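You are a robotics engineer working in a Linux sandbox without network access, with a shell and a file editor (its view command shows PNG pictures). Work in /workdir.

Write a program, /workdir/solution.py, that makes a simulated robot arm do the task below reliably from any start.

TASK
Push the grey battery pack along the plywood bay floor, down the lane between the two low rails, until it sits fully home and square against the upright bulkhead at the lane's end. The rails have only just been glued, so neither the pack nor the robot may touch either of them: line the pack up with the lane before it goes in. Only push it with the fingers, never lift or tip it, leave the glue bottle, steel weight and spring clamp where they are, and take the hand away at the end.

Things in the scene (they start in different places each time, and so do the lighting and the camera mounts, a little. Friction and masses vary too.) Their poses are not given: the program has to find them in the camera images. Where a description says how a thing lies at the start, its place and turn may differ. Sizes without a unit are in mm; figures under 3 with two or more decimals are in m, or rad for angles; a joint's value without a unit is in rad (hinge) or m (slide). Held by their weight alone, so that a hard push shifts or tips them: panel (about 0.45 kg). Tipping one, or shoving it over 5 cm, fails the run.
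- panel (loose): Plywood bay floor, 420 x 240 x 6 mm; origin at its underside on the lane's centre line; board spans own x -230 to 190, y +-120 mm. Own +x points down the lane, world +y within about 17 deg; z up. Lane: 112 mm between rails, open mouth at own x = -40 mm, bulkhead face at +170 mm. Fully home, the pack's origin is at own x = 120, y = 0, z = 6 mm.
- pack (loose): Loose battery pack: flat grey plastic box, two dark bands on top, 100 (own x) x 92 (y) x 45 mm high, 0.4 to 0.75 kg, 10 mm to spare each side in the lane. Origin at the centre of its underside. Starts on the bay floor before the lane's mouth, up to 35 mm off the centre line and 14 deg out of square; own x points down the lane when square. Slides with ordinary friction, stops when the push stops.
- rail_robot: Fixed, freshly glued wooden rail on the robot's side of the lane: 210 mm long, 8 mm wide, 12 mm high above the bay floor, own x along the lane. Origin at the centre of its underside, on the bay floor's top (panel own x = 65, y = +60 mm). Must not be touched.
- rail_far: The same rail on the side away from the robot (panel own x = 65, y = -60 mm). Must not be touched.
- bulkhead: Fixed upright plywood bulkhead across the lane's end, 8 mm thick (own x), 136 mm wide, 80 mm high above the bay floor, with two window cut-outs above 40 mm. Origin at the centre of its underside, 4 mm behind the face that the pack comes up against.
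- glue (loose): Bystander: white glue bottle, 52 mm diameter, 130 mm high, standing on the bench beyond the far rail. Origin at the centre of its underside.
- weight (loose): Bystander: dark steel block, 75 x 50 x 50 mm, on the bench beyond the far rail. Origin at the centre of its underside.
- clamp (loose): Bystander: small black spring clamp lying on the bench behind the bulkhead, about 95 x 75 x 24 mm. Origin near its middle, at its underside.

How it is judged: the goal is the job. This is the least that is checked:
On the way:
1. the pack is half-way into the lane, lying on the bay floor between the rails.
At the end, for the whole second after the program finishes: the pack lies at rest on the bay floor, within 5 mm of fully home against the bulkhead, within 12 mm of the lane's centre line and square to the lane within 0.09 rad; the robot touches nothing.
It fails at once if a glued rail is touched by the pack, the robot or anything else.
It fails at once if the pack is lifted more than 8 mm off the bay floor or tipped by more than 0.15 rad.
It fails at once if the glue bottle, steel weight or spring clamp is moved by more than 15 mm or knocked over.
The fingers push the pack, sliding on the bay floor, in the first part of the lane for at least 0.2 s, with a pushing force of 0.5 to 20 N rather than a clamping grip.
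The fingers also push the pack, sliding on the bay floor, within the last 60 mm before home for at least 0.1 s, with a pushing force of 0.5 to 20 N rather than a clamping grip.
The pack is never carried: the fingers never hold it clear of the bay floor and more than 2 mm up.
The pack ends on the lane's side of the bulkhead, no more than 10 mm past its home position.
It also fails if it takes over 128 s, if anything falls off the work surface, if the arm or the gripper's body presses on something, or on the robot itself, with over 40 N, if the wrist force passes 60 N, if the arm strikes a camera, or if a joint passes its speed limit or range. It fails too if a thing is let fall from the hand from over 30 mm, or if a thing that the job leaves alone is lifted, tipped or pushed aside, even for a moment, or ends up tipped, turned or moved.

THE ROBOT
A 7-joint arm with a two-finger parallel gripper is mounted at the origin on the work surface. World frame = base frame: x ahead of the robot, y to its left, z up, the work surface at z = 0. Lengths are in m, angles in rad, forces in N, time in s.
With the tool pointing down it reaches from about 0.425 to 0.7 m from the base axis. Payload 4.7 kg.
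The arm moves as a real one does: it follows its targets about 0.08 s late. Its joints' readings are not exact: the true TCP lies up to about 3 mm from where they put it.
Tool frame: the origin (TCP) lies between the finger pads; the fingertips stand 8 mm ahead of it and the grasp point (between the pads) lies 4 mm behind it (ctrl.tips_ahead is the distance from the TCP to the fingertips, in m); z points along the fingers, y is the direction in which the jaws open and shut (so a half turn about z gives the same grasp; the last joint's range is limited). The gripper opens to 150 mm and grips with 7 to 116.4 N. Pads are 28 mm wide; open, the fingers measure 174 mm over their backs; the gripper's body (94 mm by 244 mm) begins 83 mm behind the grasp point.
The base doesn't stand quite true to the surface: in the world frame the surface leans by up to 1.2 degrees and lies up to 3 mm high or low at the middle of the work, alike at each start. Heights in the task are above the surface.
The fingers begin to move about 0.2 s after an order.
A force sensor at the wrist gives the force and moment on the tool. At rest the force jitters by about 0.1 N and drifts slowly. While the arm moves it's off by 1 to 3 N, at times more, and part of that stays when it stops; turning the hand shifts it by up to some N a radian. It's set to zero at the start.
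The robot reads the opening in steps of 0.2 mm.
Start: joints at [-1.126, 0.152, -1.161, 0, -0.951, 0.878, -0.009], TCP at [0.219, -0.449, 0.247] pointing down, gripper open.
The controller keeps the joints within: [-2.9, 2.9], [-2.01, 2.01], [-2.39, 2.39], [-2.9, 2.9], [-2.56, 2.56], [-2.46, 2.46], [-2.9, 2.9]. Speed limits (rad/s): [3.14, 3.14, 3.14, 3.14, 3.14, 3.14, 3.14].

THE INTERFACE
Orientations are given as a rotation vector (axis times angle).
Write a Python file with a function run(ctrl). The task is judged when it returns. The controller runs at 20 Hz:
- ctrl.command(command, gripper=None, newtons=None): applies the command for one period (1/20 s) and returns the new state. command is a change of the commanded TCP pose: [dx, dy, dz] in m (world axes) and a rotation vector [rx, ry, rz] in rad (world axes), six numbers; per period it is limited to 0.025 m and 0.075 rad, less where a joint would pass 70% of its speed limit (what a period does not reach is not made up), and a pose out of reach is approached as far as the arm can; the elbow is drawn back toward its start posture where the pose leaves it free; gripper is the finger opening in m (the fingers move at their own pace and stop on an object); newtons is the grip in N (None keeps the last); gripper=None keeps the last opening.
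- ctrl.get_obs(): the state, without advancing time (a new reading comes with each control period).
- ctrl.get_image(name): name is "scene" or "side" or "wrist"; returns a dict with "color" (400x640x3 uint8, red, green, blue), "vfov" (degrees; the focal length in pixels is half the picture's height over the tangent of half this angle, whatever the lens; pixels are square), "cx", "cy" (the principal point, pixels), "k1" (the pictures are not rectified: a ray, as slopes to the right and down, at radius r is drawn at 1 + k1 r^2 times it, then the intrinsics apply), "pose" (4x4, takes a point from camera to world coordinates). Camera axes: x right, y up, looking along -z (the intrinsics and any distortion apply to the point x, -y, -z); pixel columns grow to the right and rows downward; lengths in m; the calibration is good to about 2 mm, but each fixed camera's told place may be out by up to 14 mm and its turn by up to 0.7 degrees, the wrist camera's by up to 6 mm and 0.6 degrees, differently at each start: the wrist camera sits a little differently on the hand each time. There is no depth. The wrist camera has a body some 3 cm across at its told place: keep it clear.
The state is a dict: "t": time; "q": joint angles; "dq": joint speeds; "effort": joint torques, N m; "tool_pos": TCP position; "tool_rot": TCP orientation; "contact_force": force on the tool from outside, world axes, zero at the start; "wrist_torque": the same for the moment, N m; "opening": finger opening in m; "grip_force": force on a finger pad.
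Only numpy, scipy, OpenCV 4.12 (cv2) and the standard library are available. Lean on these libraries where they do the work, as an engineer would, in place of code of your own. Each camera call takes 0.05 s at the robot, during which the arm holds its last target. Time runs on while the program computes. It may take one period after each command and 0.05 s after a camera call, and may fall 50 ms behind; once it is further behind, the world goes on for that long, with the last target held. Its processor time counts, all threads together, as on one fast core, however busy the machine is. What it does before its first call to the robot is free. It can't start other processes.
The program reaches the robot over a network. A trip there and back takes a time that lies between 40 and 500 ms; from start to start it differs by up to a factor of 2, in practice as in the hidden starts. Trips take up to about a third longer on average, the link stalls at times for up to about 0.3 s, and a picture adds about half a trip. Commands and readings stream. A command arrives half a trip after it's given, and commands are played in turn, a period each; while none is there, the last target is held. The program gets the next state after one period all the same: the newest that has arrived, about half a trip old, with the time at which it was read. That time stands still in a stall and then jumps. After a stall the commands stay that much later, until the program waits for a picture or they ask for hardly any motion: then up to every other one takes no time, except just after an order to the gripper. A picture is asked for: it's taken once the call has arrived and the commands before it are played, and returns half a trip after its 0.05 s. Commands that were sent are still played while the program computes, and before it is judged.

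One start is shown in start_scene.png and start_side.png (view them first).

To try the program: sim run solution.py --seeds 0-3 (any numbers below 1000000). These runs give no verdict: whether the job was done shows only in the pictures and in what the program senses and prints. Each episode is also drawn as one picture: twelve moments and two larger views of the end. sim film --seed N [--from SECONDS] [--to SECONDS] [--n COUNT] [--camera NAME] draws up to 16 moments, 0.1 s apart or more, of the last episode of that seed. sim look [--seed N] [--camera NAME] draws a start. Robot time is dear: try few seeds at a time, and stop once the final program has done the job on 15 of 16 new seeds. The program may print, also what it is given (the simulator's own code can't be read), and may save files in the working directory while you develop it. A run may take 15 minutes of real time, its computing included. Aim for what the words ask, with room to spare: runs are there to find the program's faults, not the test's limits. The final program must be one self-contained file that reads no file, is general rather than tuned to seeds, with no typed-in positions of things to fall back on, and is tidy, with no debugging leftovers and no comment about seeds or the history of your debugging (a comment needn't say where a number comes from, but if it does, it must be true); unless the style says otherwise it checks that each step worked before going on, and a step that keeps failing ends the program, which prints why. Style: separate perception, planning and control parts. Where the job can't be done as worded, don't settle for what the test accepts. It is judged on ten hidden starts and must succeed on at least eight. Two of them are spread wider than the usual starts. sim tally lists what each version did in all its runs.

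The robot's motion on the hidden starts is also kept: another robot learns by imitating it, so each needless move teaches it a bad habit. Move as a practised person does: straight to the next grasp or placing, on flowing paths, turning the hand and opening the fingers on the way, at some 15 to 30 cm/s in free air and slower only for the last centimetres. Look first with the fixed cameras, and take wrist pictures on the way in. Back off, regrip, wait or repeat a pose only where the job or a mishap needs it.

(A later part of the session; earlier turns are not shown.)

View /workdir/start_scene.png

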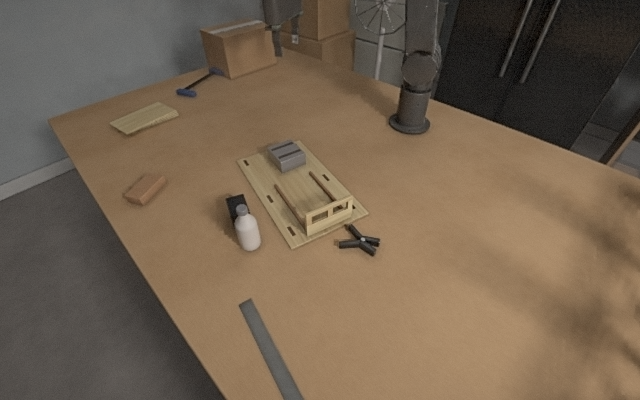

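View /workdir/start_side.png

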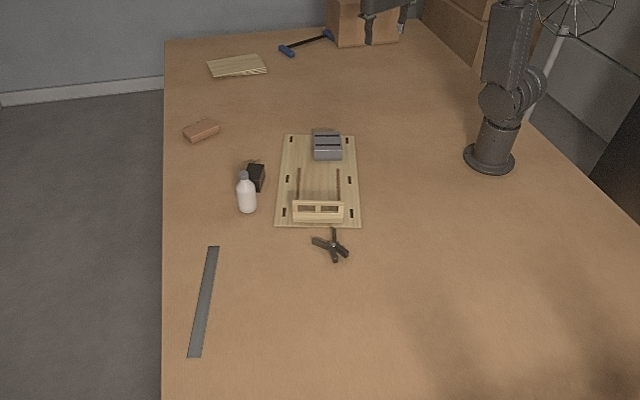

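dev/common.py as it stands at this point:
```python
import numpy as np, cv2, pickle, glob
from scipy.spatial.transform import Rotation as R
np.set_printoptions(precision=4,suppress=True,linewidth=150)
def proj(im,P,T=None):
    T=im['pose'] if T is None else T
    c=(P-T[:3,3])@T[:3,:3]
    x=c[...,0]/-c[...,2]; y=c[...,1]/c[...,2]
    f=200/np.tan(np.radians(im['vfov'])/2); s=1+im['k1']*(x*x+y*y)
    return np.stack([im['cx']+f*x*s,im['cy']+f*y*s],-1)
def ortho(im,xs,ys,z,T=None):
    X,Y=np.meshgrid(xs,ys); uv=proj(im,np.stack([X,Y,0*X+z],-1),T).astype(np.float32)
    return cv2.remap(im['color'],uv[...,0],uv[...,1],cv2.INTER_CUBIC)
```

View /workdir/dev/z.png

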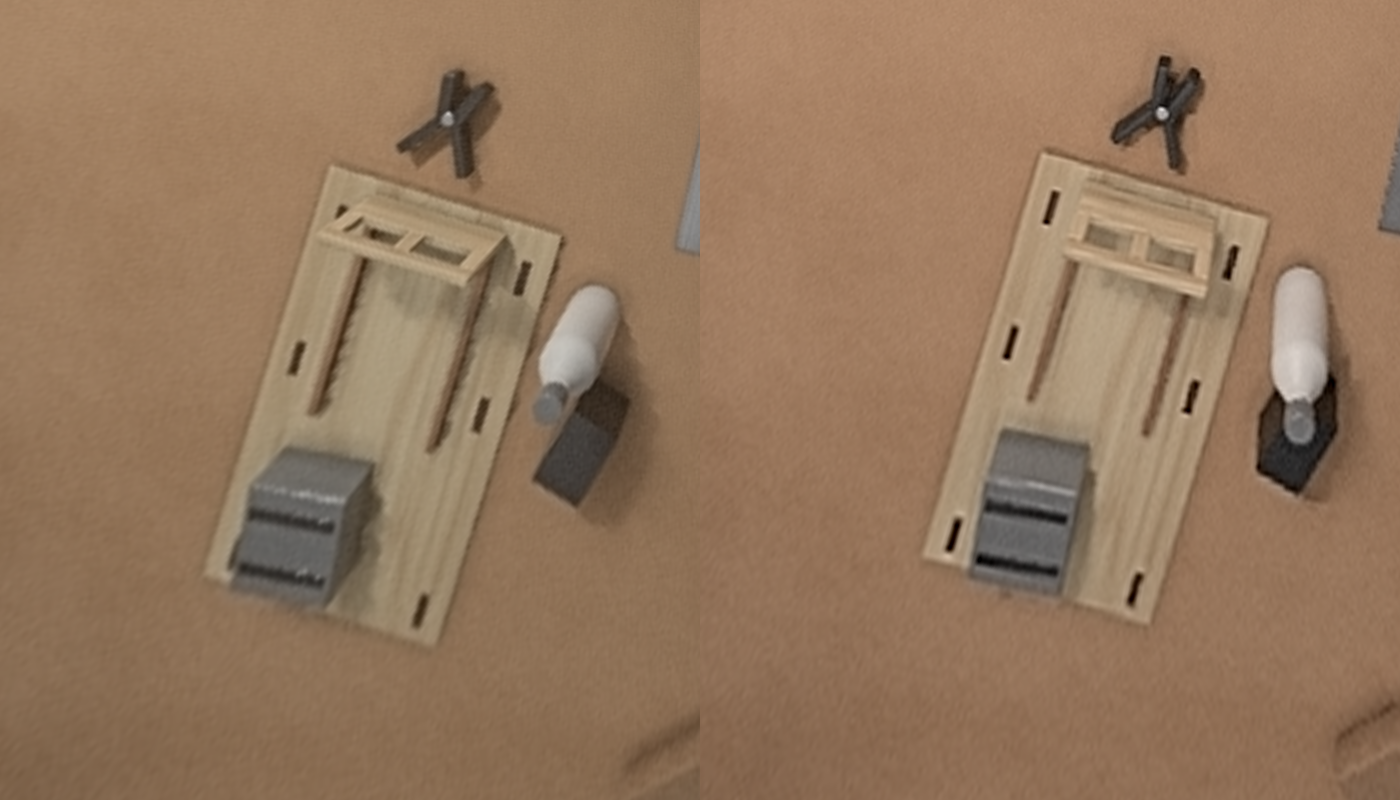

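```bash
cd /workdir; cat > dev/probe2.py <<'E'
import numpy as np, pickle, time, cv2
from scipy.spatial.transform import Rotation as R
def run(ctrl):
    np.set_printoptions(precision=4,suppress=True)
    o=ctrl.get_obs(); p=o['tool_pos'].copy(); r=R.from_rotvec(o['tool_rot']); log=[]; D=[]
    def go(p1,yaw,n,g=None,via=False):
        nonlocal p,r
        r1=R.from_euler('z',yaw+np.pi)*R.from_euler('x',np.pi)
        dr=(r1*r.inv()).as_rotvec(); dp=np.array(p1)-p
        u=np.linspace(0,1,n+1); s=np.diff(3*u**2-2*u**3)
        for k in s:
            o=ctrl.command(np.r_[dp*k,dr*k],gripper=g); p=p+dp*k; log.append((p.copy(),o))
        r=r1
    def pic():
        im=ctrl.get_image('wrist'); o=ctrl.get_obs(); D.append((im,o,p.copy(),r.as_rotvec())); print(o['t'],o['tool_pos']-p,(R.from_rotvec(o['tool_rot'])*r.inv()).as_rotvec(),o['q'],o['contact_force'],o['opening'])
    yaw=np.radians(75); u=np.array([np.cos(yaw),np.sin(yaw),0]); c=np.array([.525,-.094,0])
    go(c-.085*u+[0,0,.14],yaw,66,.06); pic(); 
    for i in range(10): log.append((p.copy(),ctrl.command(np.zeros(6))))
    pic()
    go(c-.085*u+[0,0,.075],yaw,15); pic()
    go(c-.085*u+[0,0,.04],yaw,15); pic()
    go(c-.085*u+[0,0,.1],yaw,15)
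    go(c+.05*u+[.02,0,.1],yaw,20); pic()
    go(c+.18*u+[.03,0,.1],yaw,20); pic()
    pickle.dump((D,log),open('/workdir/dev/hover.pkl','wb'))
E
sim run dev/probe2.py --seeds 0; cd dev; python3 -c "
from common import *
D,log=pickle.load(open('hover.pkl','rb'))
im=[d[0]['color'] for d in D]
cv2.imwrite('z.png',cv2.resize(np.vstack([np.hstack(im[i:i+2]) for i in (0,2,4)])[...,::-1],None,fx=1.5,fy=1.5,interpolation=cv2.INTER_CUBIC))
for p,o in log[::3]: print(round(o['t'],2),p,o['tool_pos']-p,o['contact_force'])
for im,o,p,r in D:
  T=np.eye(4);T[:3,:3]=R.from_rotvec(o['tool_rot']).as_matrix();T[:3,3]=o['tool_pos'];X=np.linalg.inv(T)@im['pose'];print(X[:3,3],R.from_matrix(X[:3,:3]).as_rotvec())
"
```

View /workdir/dev/z.png

```text
seed 0: ran (12.89 s)
  peaks (forces smoothed over 0.04 s; joint_speed as a share of its limit): {'wrist_N': 3.95, 'joint_speed': 0.24}
  printed:
    3.775 [-0.0009 -0.0013  0.0006] [-0.0001 -0.0051  0.0001] [-0.3497  0.2435 -1.3055  0.0017 -0.8678  0.7199 -1.6588] [-1.0957 -1.5816 -0.1944] 0.060027
    4.8167 [-0.0009 -0.0014  0.0006] [-0.001  -0.0048 -0.0001] [-0.3491  0.2438 -1.3053  0.0007 -0.8676  0.72   -1.658 ] [-1.1819 -1.3696 -0.2521] 0.060027
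    6.1667 [-0.0006 -0.0016  0.0005] [-0.0012 -0.0053 -0.0002] [-0.3491  0.2804 -1.4155  0.0007 -0.8229  0.6175 -1.6579] [-1.0416 -1.3698 -0.2658] 0.060027
    7.5417 [-0.0009 -0.0015  0.0006] [-0.0011 -0.0048 -0.0003] [-0.3491  0.3094 -1.465   0.0007 -0.7945  0.5678 -1.6579] [-0.5952 -1.1858  0.0046] 0.060027
    9.8667 [-0.0005 -0.0009  0.0009] [ 0.0011 -0.0067 -0.001 ] [-0.0929  0.3331 -1.2933  0.0017 -0.8198  0.6888 -1.4011] [-1.4631 -1.7098 -0.4395] 0.060027
    11.4417 [-0.0014  0.0013  0.0006] [-0.0004 -0.0042  0.0039] [ 0.1275  0.4626 -1.1331 -0.0009 -0.7809  0.7608 -1.1854] [-0.9069 -2.0512 -1.2553] 0.060027
seed 0 drawn, picture: /workdir/pics/film_2_0.png
1 run
0.0 [ 0.2204 -0.448   0.2458] [-0.0002 -0.0002  0.0001] [0. 0. 0.]
0.01 [ 0.2232 -0.4453  0.2448] [-0.003  -0.0029  0.0011] [-0.1085 -0.0247  0.1161]
0.2 [ 0.2291 -0.4397  0.2426] [-0.0089 -0.0086  0.0034] [-0.2008  0.0802 -0.146 ]
0.34 [ 0.2377 -0.4314  0.2393] [-0.0174 -0.0168  0.0071] [-0.3627  0.2309  0.0181]
0.47 [ 0.2488 -0.4207  0.2352] [-0.0273 -0.0268  0.0131] [-1.2894 -1.9445  0.1089]
0.61 [ 0.262  -0.408   0.2302] [-0.0338 -0.0337  0.0156] [-1.4211  0.1879  0.0407]
0.75 [ 0.277  -0.3935  0.2246] [-0.0397 -0.0402  0.0173] [-2.1198 -1.0856  0.815 ]
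0.93 [ 0.2935 -0.3777  0.2184] [-0.0422 -0.0442  0.0189] [-0.7433 -0.5952 -1.154 ]
1.07 [ 0.3112 -0.3607  0.2118] [-0.0468 -0.0493  0.0209] [-0.9365  1.7217  0.0265]
1.25 [ 0.3297 -0.3428  0.2049] [-0.0464 -0.0489  0.0208] [-1.1614  0.0589  0.0776]
1.4 [ 0.3488 -0.3245  0.1978] [-0.0491 -0.0515  0.0219] [-0.5044  1.7207 -0.4802]
1.5 [ 0.368  -0.306   0.1905] [-0.057  -0.0585  0.0247] [ 0.0158  1.4064 -0.0968]
1.63 [ 0.3872 -0.2875  0.1834] [-0.0604 -0.0604  0.0255] [-0.6068 -0.158   1.4862]
1.85 [ 0.4059 -0.2695  0.1764] [-0.0521 -0.0514  0.0234] [-0.0798 -0.8017 -0.8105]
2.0 [ 0.4239 -0.2522  0.1696] [-0.0505 -0.0504  0.025 ] [-0.8268 -0.8389  0.5238]
2.12 [ 0.4408 -0.2359  0.1633] [-0.0527 -0.0524  0.0258] [-2.0337 -0.9976  1.334 ]
2.25 [ 0.4564 -0.221   0.1575] [-0.0515 -0.0513  0.0255] [-0.453  -0.7844  1.2003]
2.43 [ 0.4702 -0.2076  0.1523] [-0.0443 -0.0431  0.0213] [-0.474  -0.5098 -1.3998]
2.54 [ 0.4821 -0.1963  0.1478] [-0.0453 -0.0419  0.0193] [-3.1308 -1.2957  0.3505]
2.75 [ 0.4915 -0.1871  0.1443] [-0.0354 -0.0297  0.0126] [-0.1654  0.2229 -1.5136]
2.84 [ 0.4984 -0.1806  0.1417] [-0.0339 -0.0283  0.012 ] [-1.1729 -1.3845  0.1269]
2.99 [ 0.5022 -0.1768  0.1403] [-0.0258 -0.0205  0.0089] [-1.1499 -2.7494  0.1513]
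3.83 [ 0.503  -0.1761  0.14  ] [-0.0009 -0.0013  0.0006] [-1.131  -1.6233 -0.211 ]
3.95 [ 0.503  -0.1761  0.14  ] [-0.0008 -0.0012  0.0006] [-1.1026 -1.4637 -0.2583]
4.1 [ 0.503  -0.1761  0.14  ] [-0.0008 -0.0011  0.0006] [-1.1707 -1.5923 -0.1637]
4.22 [ 0.503  -0.1761  0.14  ] [-0.0007 -0.0011  0.0006] [-0.9464 -1.4296 -0.0205]
4.9 [ 0.503  -0.1761  0.1332] [-0.0009 -0.0015  0.0074] [-1.1352 -1.479  -0.2138]
5.12 [ 0.503  -0.1761  0.1171] [-0.0009 -0.0015  0.0235] [-1.4797 -1.5732 -0.2246]
5.22 [ 0.503  -0.1761  0.0979] [-0.0009 -0.0015  0.0427] [-1.185  -1.6577 -0.0358]
5.42 [ 0.503  -0.1761  0.0818] [ 0.0022 -0.0025  0.0525] [ 0.3595 -1.2792 -2.0121]
5.49 [ 0.503  -0.1761  0.075 ] [-0.     -0.0018  0.0542] [-1.639  -1.9692  3.0096]
6.28 [ 0.503  -0.1761  0.0714] [-0.0004 -0.0016  0.0043] [-0.9037 -1.4084 -0.0109]
6.45 [ 0.503  -0.1761  0.0627] [-0.0005 -0.0016  0.0129] [-1.0493 -1.3313 -0.168 ]
6.61 [ 0.503  -0.1761  0.0523] [-0.0005 -0.0016  0.0231] [-0.8826 -1.4475  0.3612]
6.75 [ 0.503  -0.1761  0.0436] [-0.0009 -0.0014  0.0267] [-0.7654 -1.6624 -0.4305]
6.88 [ 0.503  -0.1761  0.04  ] [-0.0004 -0.0016  0.0234] [-0.2335 -1.4916  1.4609]
7.68 [ 0.503  -0.1761  0.0462] [-0.0009 -0.0015 -0.0057] [-1.1083 -1.4298  0.0301]
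7.82 [ 0.503  -0.1761  0.0611] [-0.0009 -0.0015 -0.0206] [-0.7356 -1.1205 -0.188 ]
7.98 [ 0.503  -0.1761  0.0789] [-0.0009 -0.0015 -0.0383] [-0.8046 -1.4808 -0.1772]
8.12 [ 0.503  -0.1761  0.0938] [-0.0039 -0.0004 -0.0525] [-1.7306 -1.0836 -1.8702]
8.28 [ 0.503  -0.1761  0.1   ] [-0.0055  0.0002 -0.0404] [-0.6537 -1.3616 -0.2875]
8.43 [ 0.5063 -0.1682  0.1   ] [-0.0024 -0.0096 -0.0234] [ 0.3665 -2.8773 -1.765 ]
8.53 [ 0.5149 -0.1479  0.1   ] [-0.0139 -0.0287 -0.0123] [-1.536  -0.7032 -0.2123]
8.73 [ 0.5264 -0.1207  0.1   ] [-0.0241 -0.0564  0.0007] [-0.3501 -1.454   1.0793]
8.88 [ 0.5386 -0.0916  0.1   ] [-0.0349 -0.0799  0.0009] [-2.0764 -2.7076 -1.3729]
9.03 [ 0.5494 -0.0661  0.1   ] [-0.0366 -0.0853  0.0033] [-1.2043 -3.3722  2.9442]
9.19 [ 0.5564 -0.0494  0.1   ] [-0.0329 -0.0729  0.0031] [-0.9859 -2.9716 -0.4814]
9.92 [ 0.5583 -0.0448  0.1   ] [-0.0012 -0.005   0.0008] [-1.2313 -2.8641 -0.7245]
10.06 [ 0.5625 -0.0326  0.1   ] [-0.0054 -0.0147  0.0006] [-0.4991  3.6718  0.0804]
10.18 [ 0.5702 -0.0103  0.1   ] [-0.0134 -0.0375  0.0006] [-0.7963  0.0016 -0.1   ]
10.33 [0.5798 0.0171 0.1   ] [-0.0231 -0.0652  0.0005] [-1.1265 -1.6398 -0.2603]
10.45 [0.5893 0.0445 0.1   ] [-0.0302 -0.0869  0.0006] [-1.7428 -2.0906 -0.5493]
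10.68 [0.597  0.0668 0.1   ] [-0.0262 -0.0742  0.0006] [-0.5179 -2.6844  1.7308]
10.81 [0.6013 0.079  0.1   ] [-0.0219 -0.0613  0.0005] [-1.7662 -2.6901 -0.0172]
[-0.0727  0.002  -0.1944] [ 2.1047 -2.0944 -0.2412]
[-0.0735  0.0015 -0.1943] [ 2.1007 -2.099  -0.2422]
[-0.0735  0.002  -0.1957] [ 2.0991 -2.0981 -0.2384]
[-0.0735  0.0017 -0.1949] [ 2.1002 -2.0987 -0.2409]
[-0.0771  0.0038 -0.1951] [ 2.0907 -2.1123 -0.2454]
[-0.0723  0.0019 -0.1941] [ 2.0998 -2.1015 -0.2422]
```

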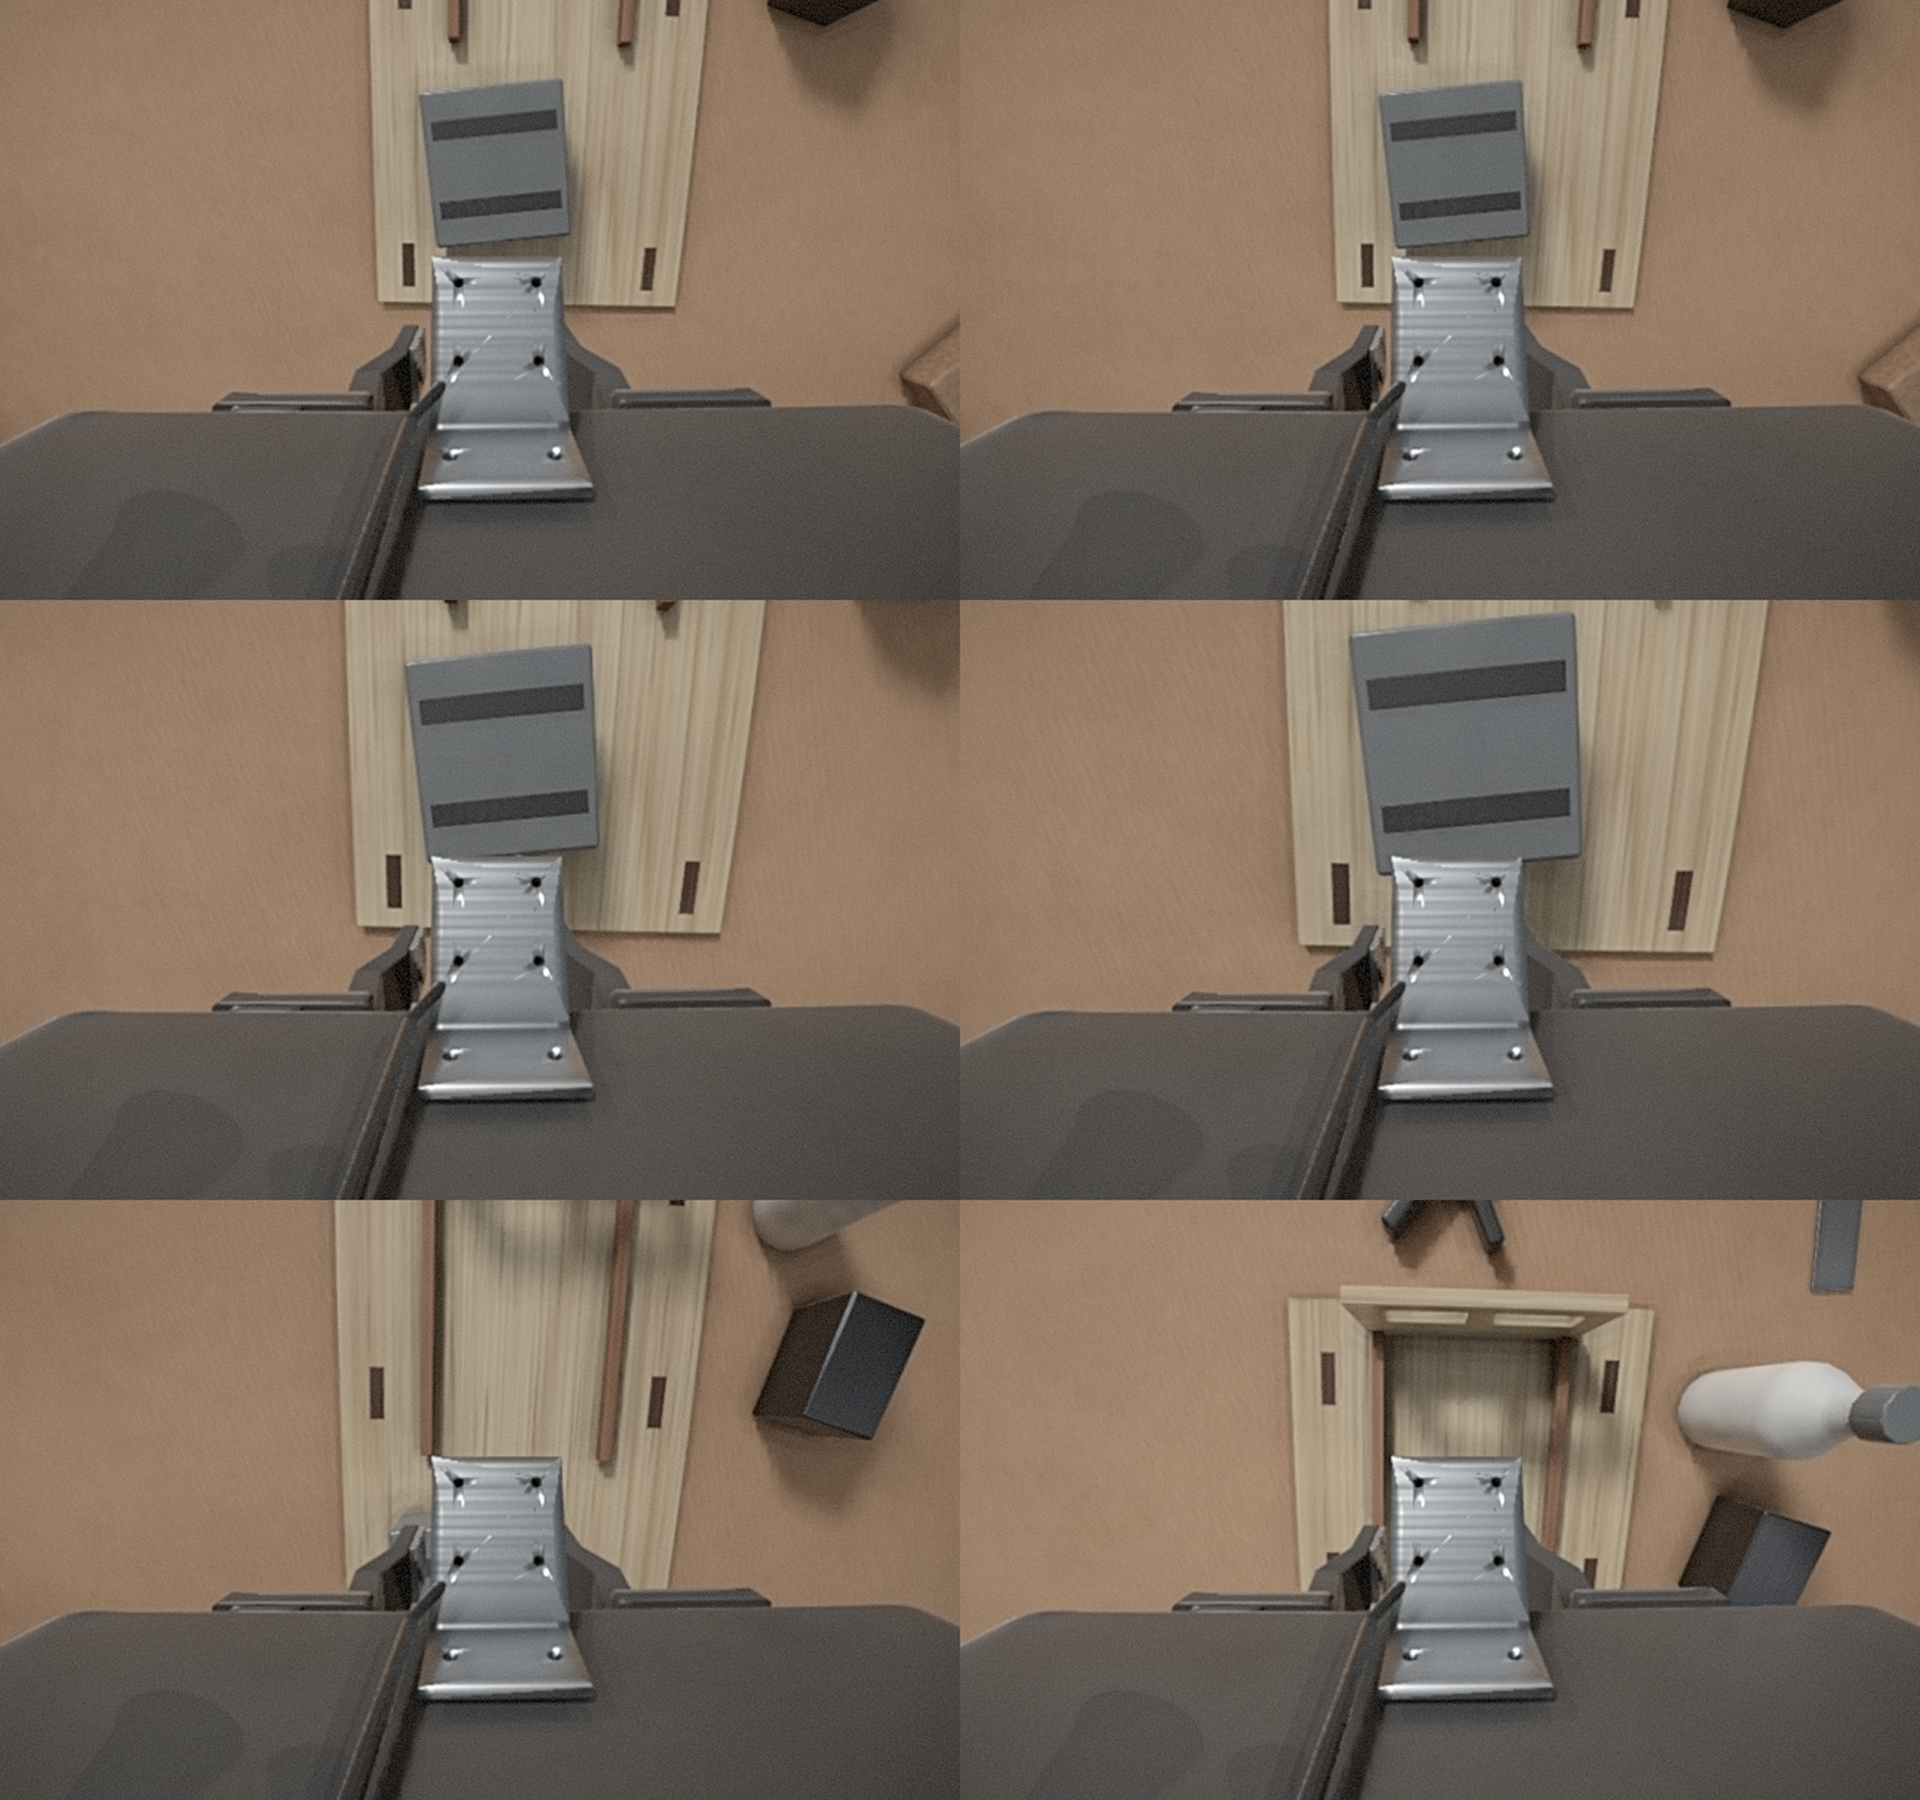

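```bash
cd /workdir; for s in $(seq 0 15); do f=$(sim look --seed $s --camera wrist | awk '{print $2}'); mv $f dev/look_wrist_$s.png; done; cd dev; python3 -c "
from common import *
im=[cv2.imread(f'look_wrist_{s}.png')[190:290,120:520] for s in range(16)]
cv2.imwrite('z.png',cv2.resize(np.vstack([np.hstack(im[i:i+2]) for i in range(0,16,2)]),None,fx=2.4,fy=2.4,interpolation=cv2.INTER_CUBIC))
D,log=pickle.load(open('hover.pkl','rb'))
for p,o in log[60:200:2]: print(round(o['t'],2),(o['tool_pos']-p)*1e3,(R.from_rotvec(o['tool_rot'])*R.from_rotvec(D[0][3]).inv()).as_rotvec())
print([(round(o['t'],2),round(o['opening'],3)) for p,o in log[:40:2]])
out=[]
for i in (1,4,5):
  im=D[i][0]; yaw=np.radians(73.5); T=np.eye(4);T[:3,:3]=R.from_euler('z',yaw).as_matrix();T[:3,3]=[.596,.021,.006]
  out.append(ortho(im,np.arange(-.26,.22,.0004),np.arange(.13,-.13,-.0004),0,np.linalg.inv(T)@im['pose']))
cv2.imwrite('z2.png',np.vstack(out)[...,::-1])
"
```

View /workdir/dev/z.png

View /workdir/dev/z2.png

```text
2.84 [-33.9154 -28.3205  11.9999] [ 0.0012 -0.0019 -0.2885]
2.94 [-28.615  -23.2494   9.9897] [ 0.0012 -0.0019 -0.2175]
3.04 [-22.8204 -17.7647   7.8115] [ 0.0012 -0.002  -0.1549]
3.83 [-0.8943 -1.281   0.6126] [-0.0001 -0.0051  0.0001]
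3.9 [-0.8231 -1.2186  0.608 ] [-0.0001 -0.0052  0.0003]
4.03 [-0.7603 -1.1272  0.6075] [-0.0001 -0.0052  0.0005]
4.1 [-0.7517 -1.0997  0.5886] [-0.0001 -0.0051  0.0005]
4.17 [-0.7184 -1.0808  0.5985] [-0.0001 -0.0052  0.0006]
4.87 [-0.867  -1.4745  1.4387] [-0.0011 -0.0048 -0.0001]
4.9 [-0.8517 -1.459   7.3753] [-0.0011 -0.0049 -0.0001]
5.0 [-0.8491 -1.4733 17.4709] [-0.0011 -0.0049 -0.0001]
5.17 [-0.846  -1.4439 29.8664] [-0.0011 -0.0049 -0.0001]
5.22 [-0.8574 -1.4635 42.7266] [-0.0011 -0.0049 -0.0002]
5.37 [ 1.7184 -2.4344 51.8795] [-0.0032 -0.0105 -0.0002]
5.42 [ 1.9686 -2.464  55.4111] [-0.0031 -0.0105 -0.0002]
5.49 [-0.0451 -1.7841 54.1929] [-0.0014 -0.0056 -0.0002]
6.22 [-0.5573 -1.5784  2.3602] [-0.0013 -0.0055 -0.0003]
6.33 [-0.5282 -1.5979  6.7087] [-0.0013 -0.0056 -0.0003]
6.45 [-0.4911 -1.5997 12.9193] [-0.0014 -0.0057 -0.0002]
6.56 [-0.4111 -1.6438 19.9208] [-0.0015 -0.0059 -0.0003]
6.67 [-0.747  -1.505  24.7841] [-0.0013 -0.0054 -0.0002]
6.75 [-0.9339 -1.4283 26.7023] [-0.001  -0.0049 -0.0002]
6.83 [-0.7666 -1.4982 26.2418] [-0.0012 -0.0053 -0.0002]
7.58 [-0.8345 -1.4888 -0.1551] [-0.0011 -0.0048 -0.0003]
7.68 [-0.8818 -1.4721 -5.6728] [-0.001  -0.0047 -0.0003]
7.77 [ -0.8974  -1.4631 -15.0044] [-0.001  -0.0047 -0.0003]
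7.89 [ -0.859   -1.4725 -26.423 ] [-0.001  -0.0048 -0.    ]
7.98 [ -0.8742  -1.4586 -38.3117] [-0.001  -0.0047 -0.    ]
8.07 [ -1.7709  -1.1382 -48.8411] [-0.0001 -0.0022 -0.    ]
8.17 [ -6.2117   0.4796 -52.2558] [ 0.0041  0.0094 -0.    ]
8.28 [ -5.5259   0.2393 -40.3732] [0.0037 0.0083 0.    ]
8.38 [ -1.9223  -5.2488 -26.8561] [-0.0014 -0.0058  0.0001]
8.47 [ -6.2129 -14.6124 -19.1741] [-0.0002 -0.0057 -0.    ]
8.53 [-13.9198 -28.7343 -12.3308] [ 0.0013 -0.0014 -0.0001]
8.68 [-20.3574 -46.7986  -0.5837] [ 0.0002 -0.0044  0.    ]
8.78 [-28.2586 -65.7806   0.8222] [-0.     -0.0045 -0.0002]
8.88 [-34.8584 -79.8893   0.8718] [ 0.0003 -0.0037 -0.0013]
8.97 [-37.2174 -86.3505   2.3874] [-0.0004 -0.0063 -0.0012]
9.08 [-35.9725 -83.5902   3.3727] [-0.0005 -0.0077 -0.0003]
9.19 [-32.914  -72.9217   3.1186] [ 0.0005 -0.005   0.0004]
9.28 [-26.8455 -58.5871   3.1515] [ 0.0007 -0.0053  0.001 ]
9.96 [-2.2676 -8.5832  0.8168] [-0.0047 -0.0053 -0.0041]
10.06 [ -5.4341 -14.6743   0.6322] [ 0.0018 -0.0053 -0.0037]
10.13 [-10.3505 -28.8061   0.6637] [ 0.0013 -0.0051 -0.0034]
10.23 [-16.5701 -47.0942   0.5659] [ 0.0011 -0.0045 -0.0054]
10.33 [-23.0829 -65.1674   0.4765] [ 0.0014 -0.0037 -0.0052]
10.4 [-28.7833 -82.2674   0.5123] [ 0.0004 -0.0028 -0.0076]
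10.55 [-28.4708 -81.8037   0.6333] [ 0.0008 -0.004  -0.0053]
10.68 [-26.167  -74.1888   0.5917] [ 0.001  -0.0042 -0.0024]
10.76 [-24.1793 -67.8719   0.5516] [ 0.0012 -0.0042 -0.0009]
10.86 [-19.2314 -53.6772   0.5273] [ 0.0012 -0.0047 -0.0004]
[(0.0, 0.15), (0.0, 0.15), (0.06, 0.15), (0.2, 0.15), (0.27, 0.15), (0.39, 0.15), (0.47, 0.138), (0.56, 0.121), (0.66, 0.099), (0.75, 0.079), (0.88, 0.062), (0.99, 0.06), (1.07, 0.06), (1.17, 0.06), (1.3, 0.06), (1.4, 0.06), (1.45, 0.06), (1.55, 0.06), (1.63, 0.06), (1.81, 0.06)]
```

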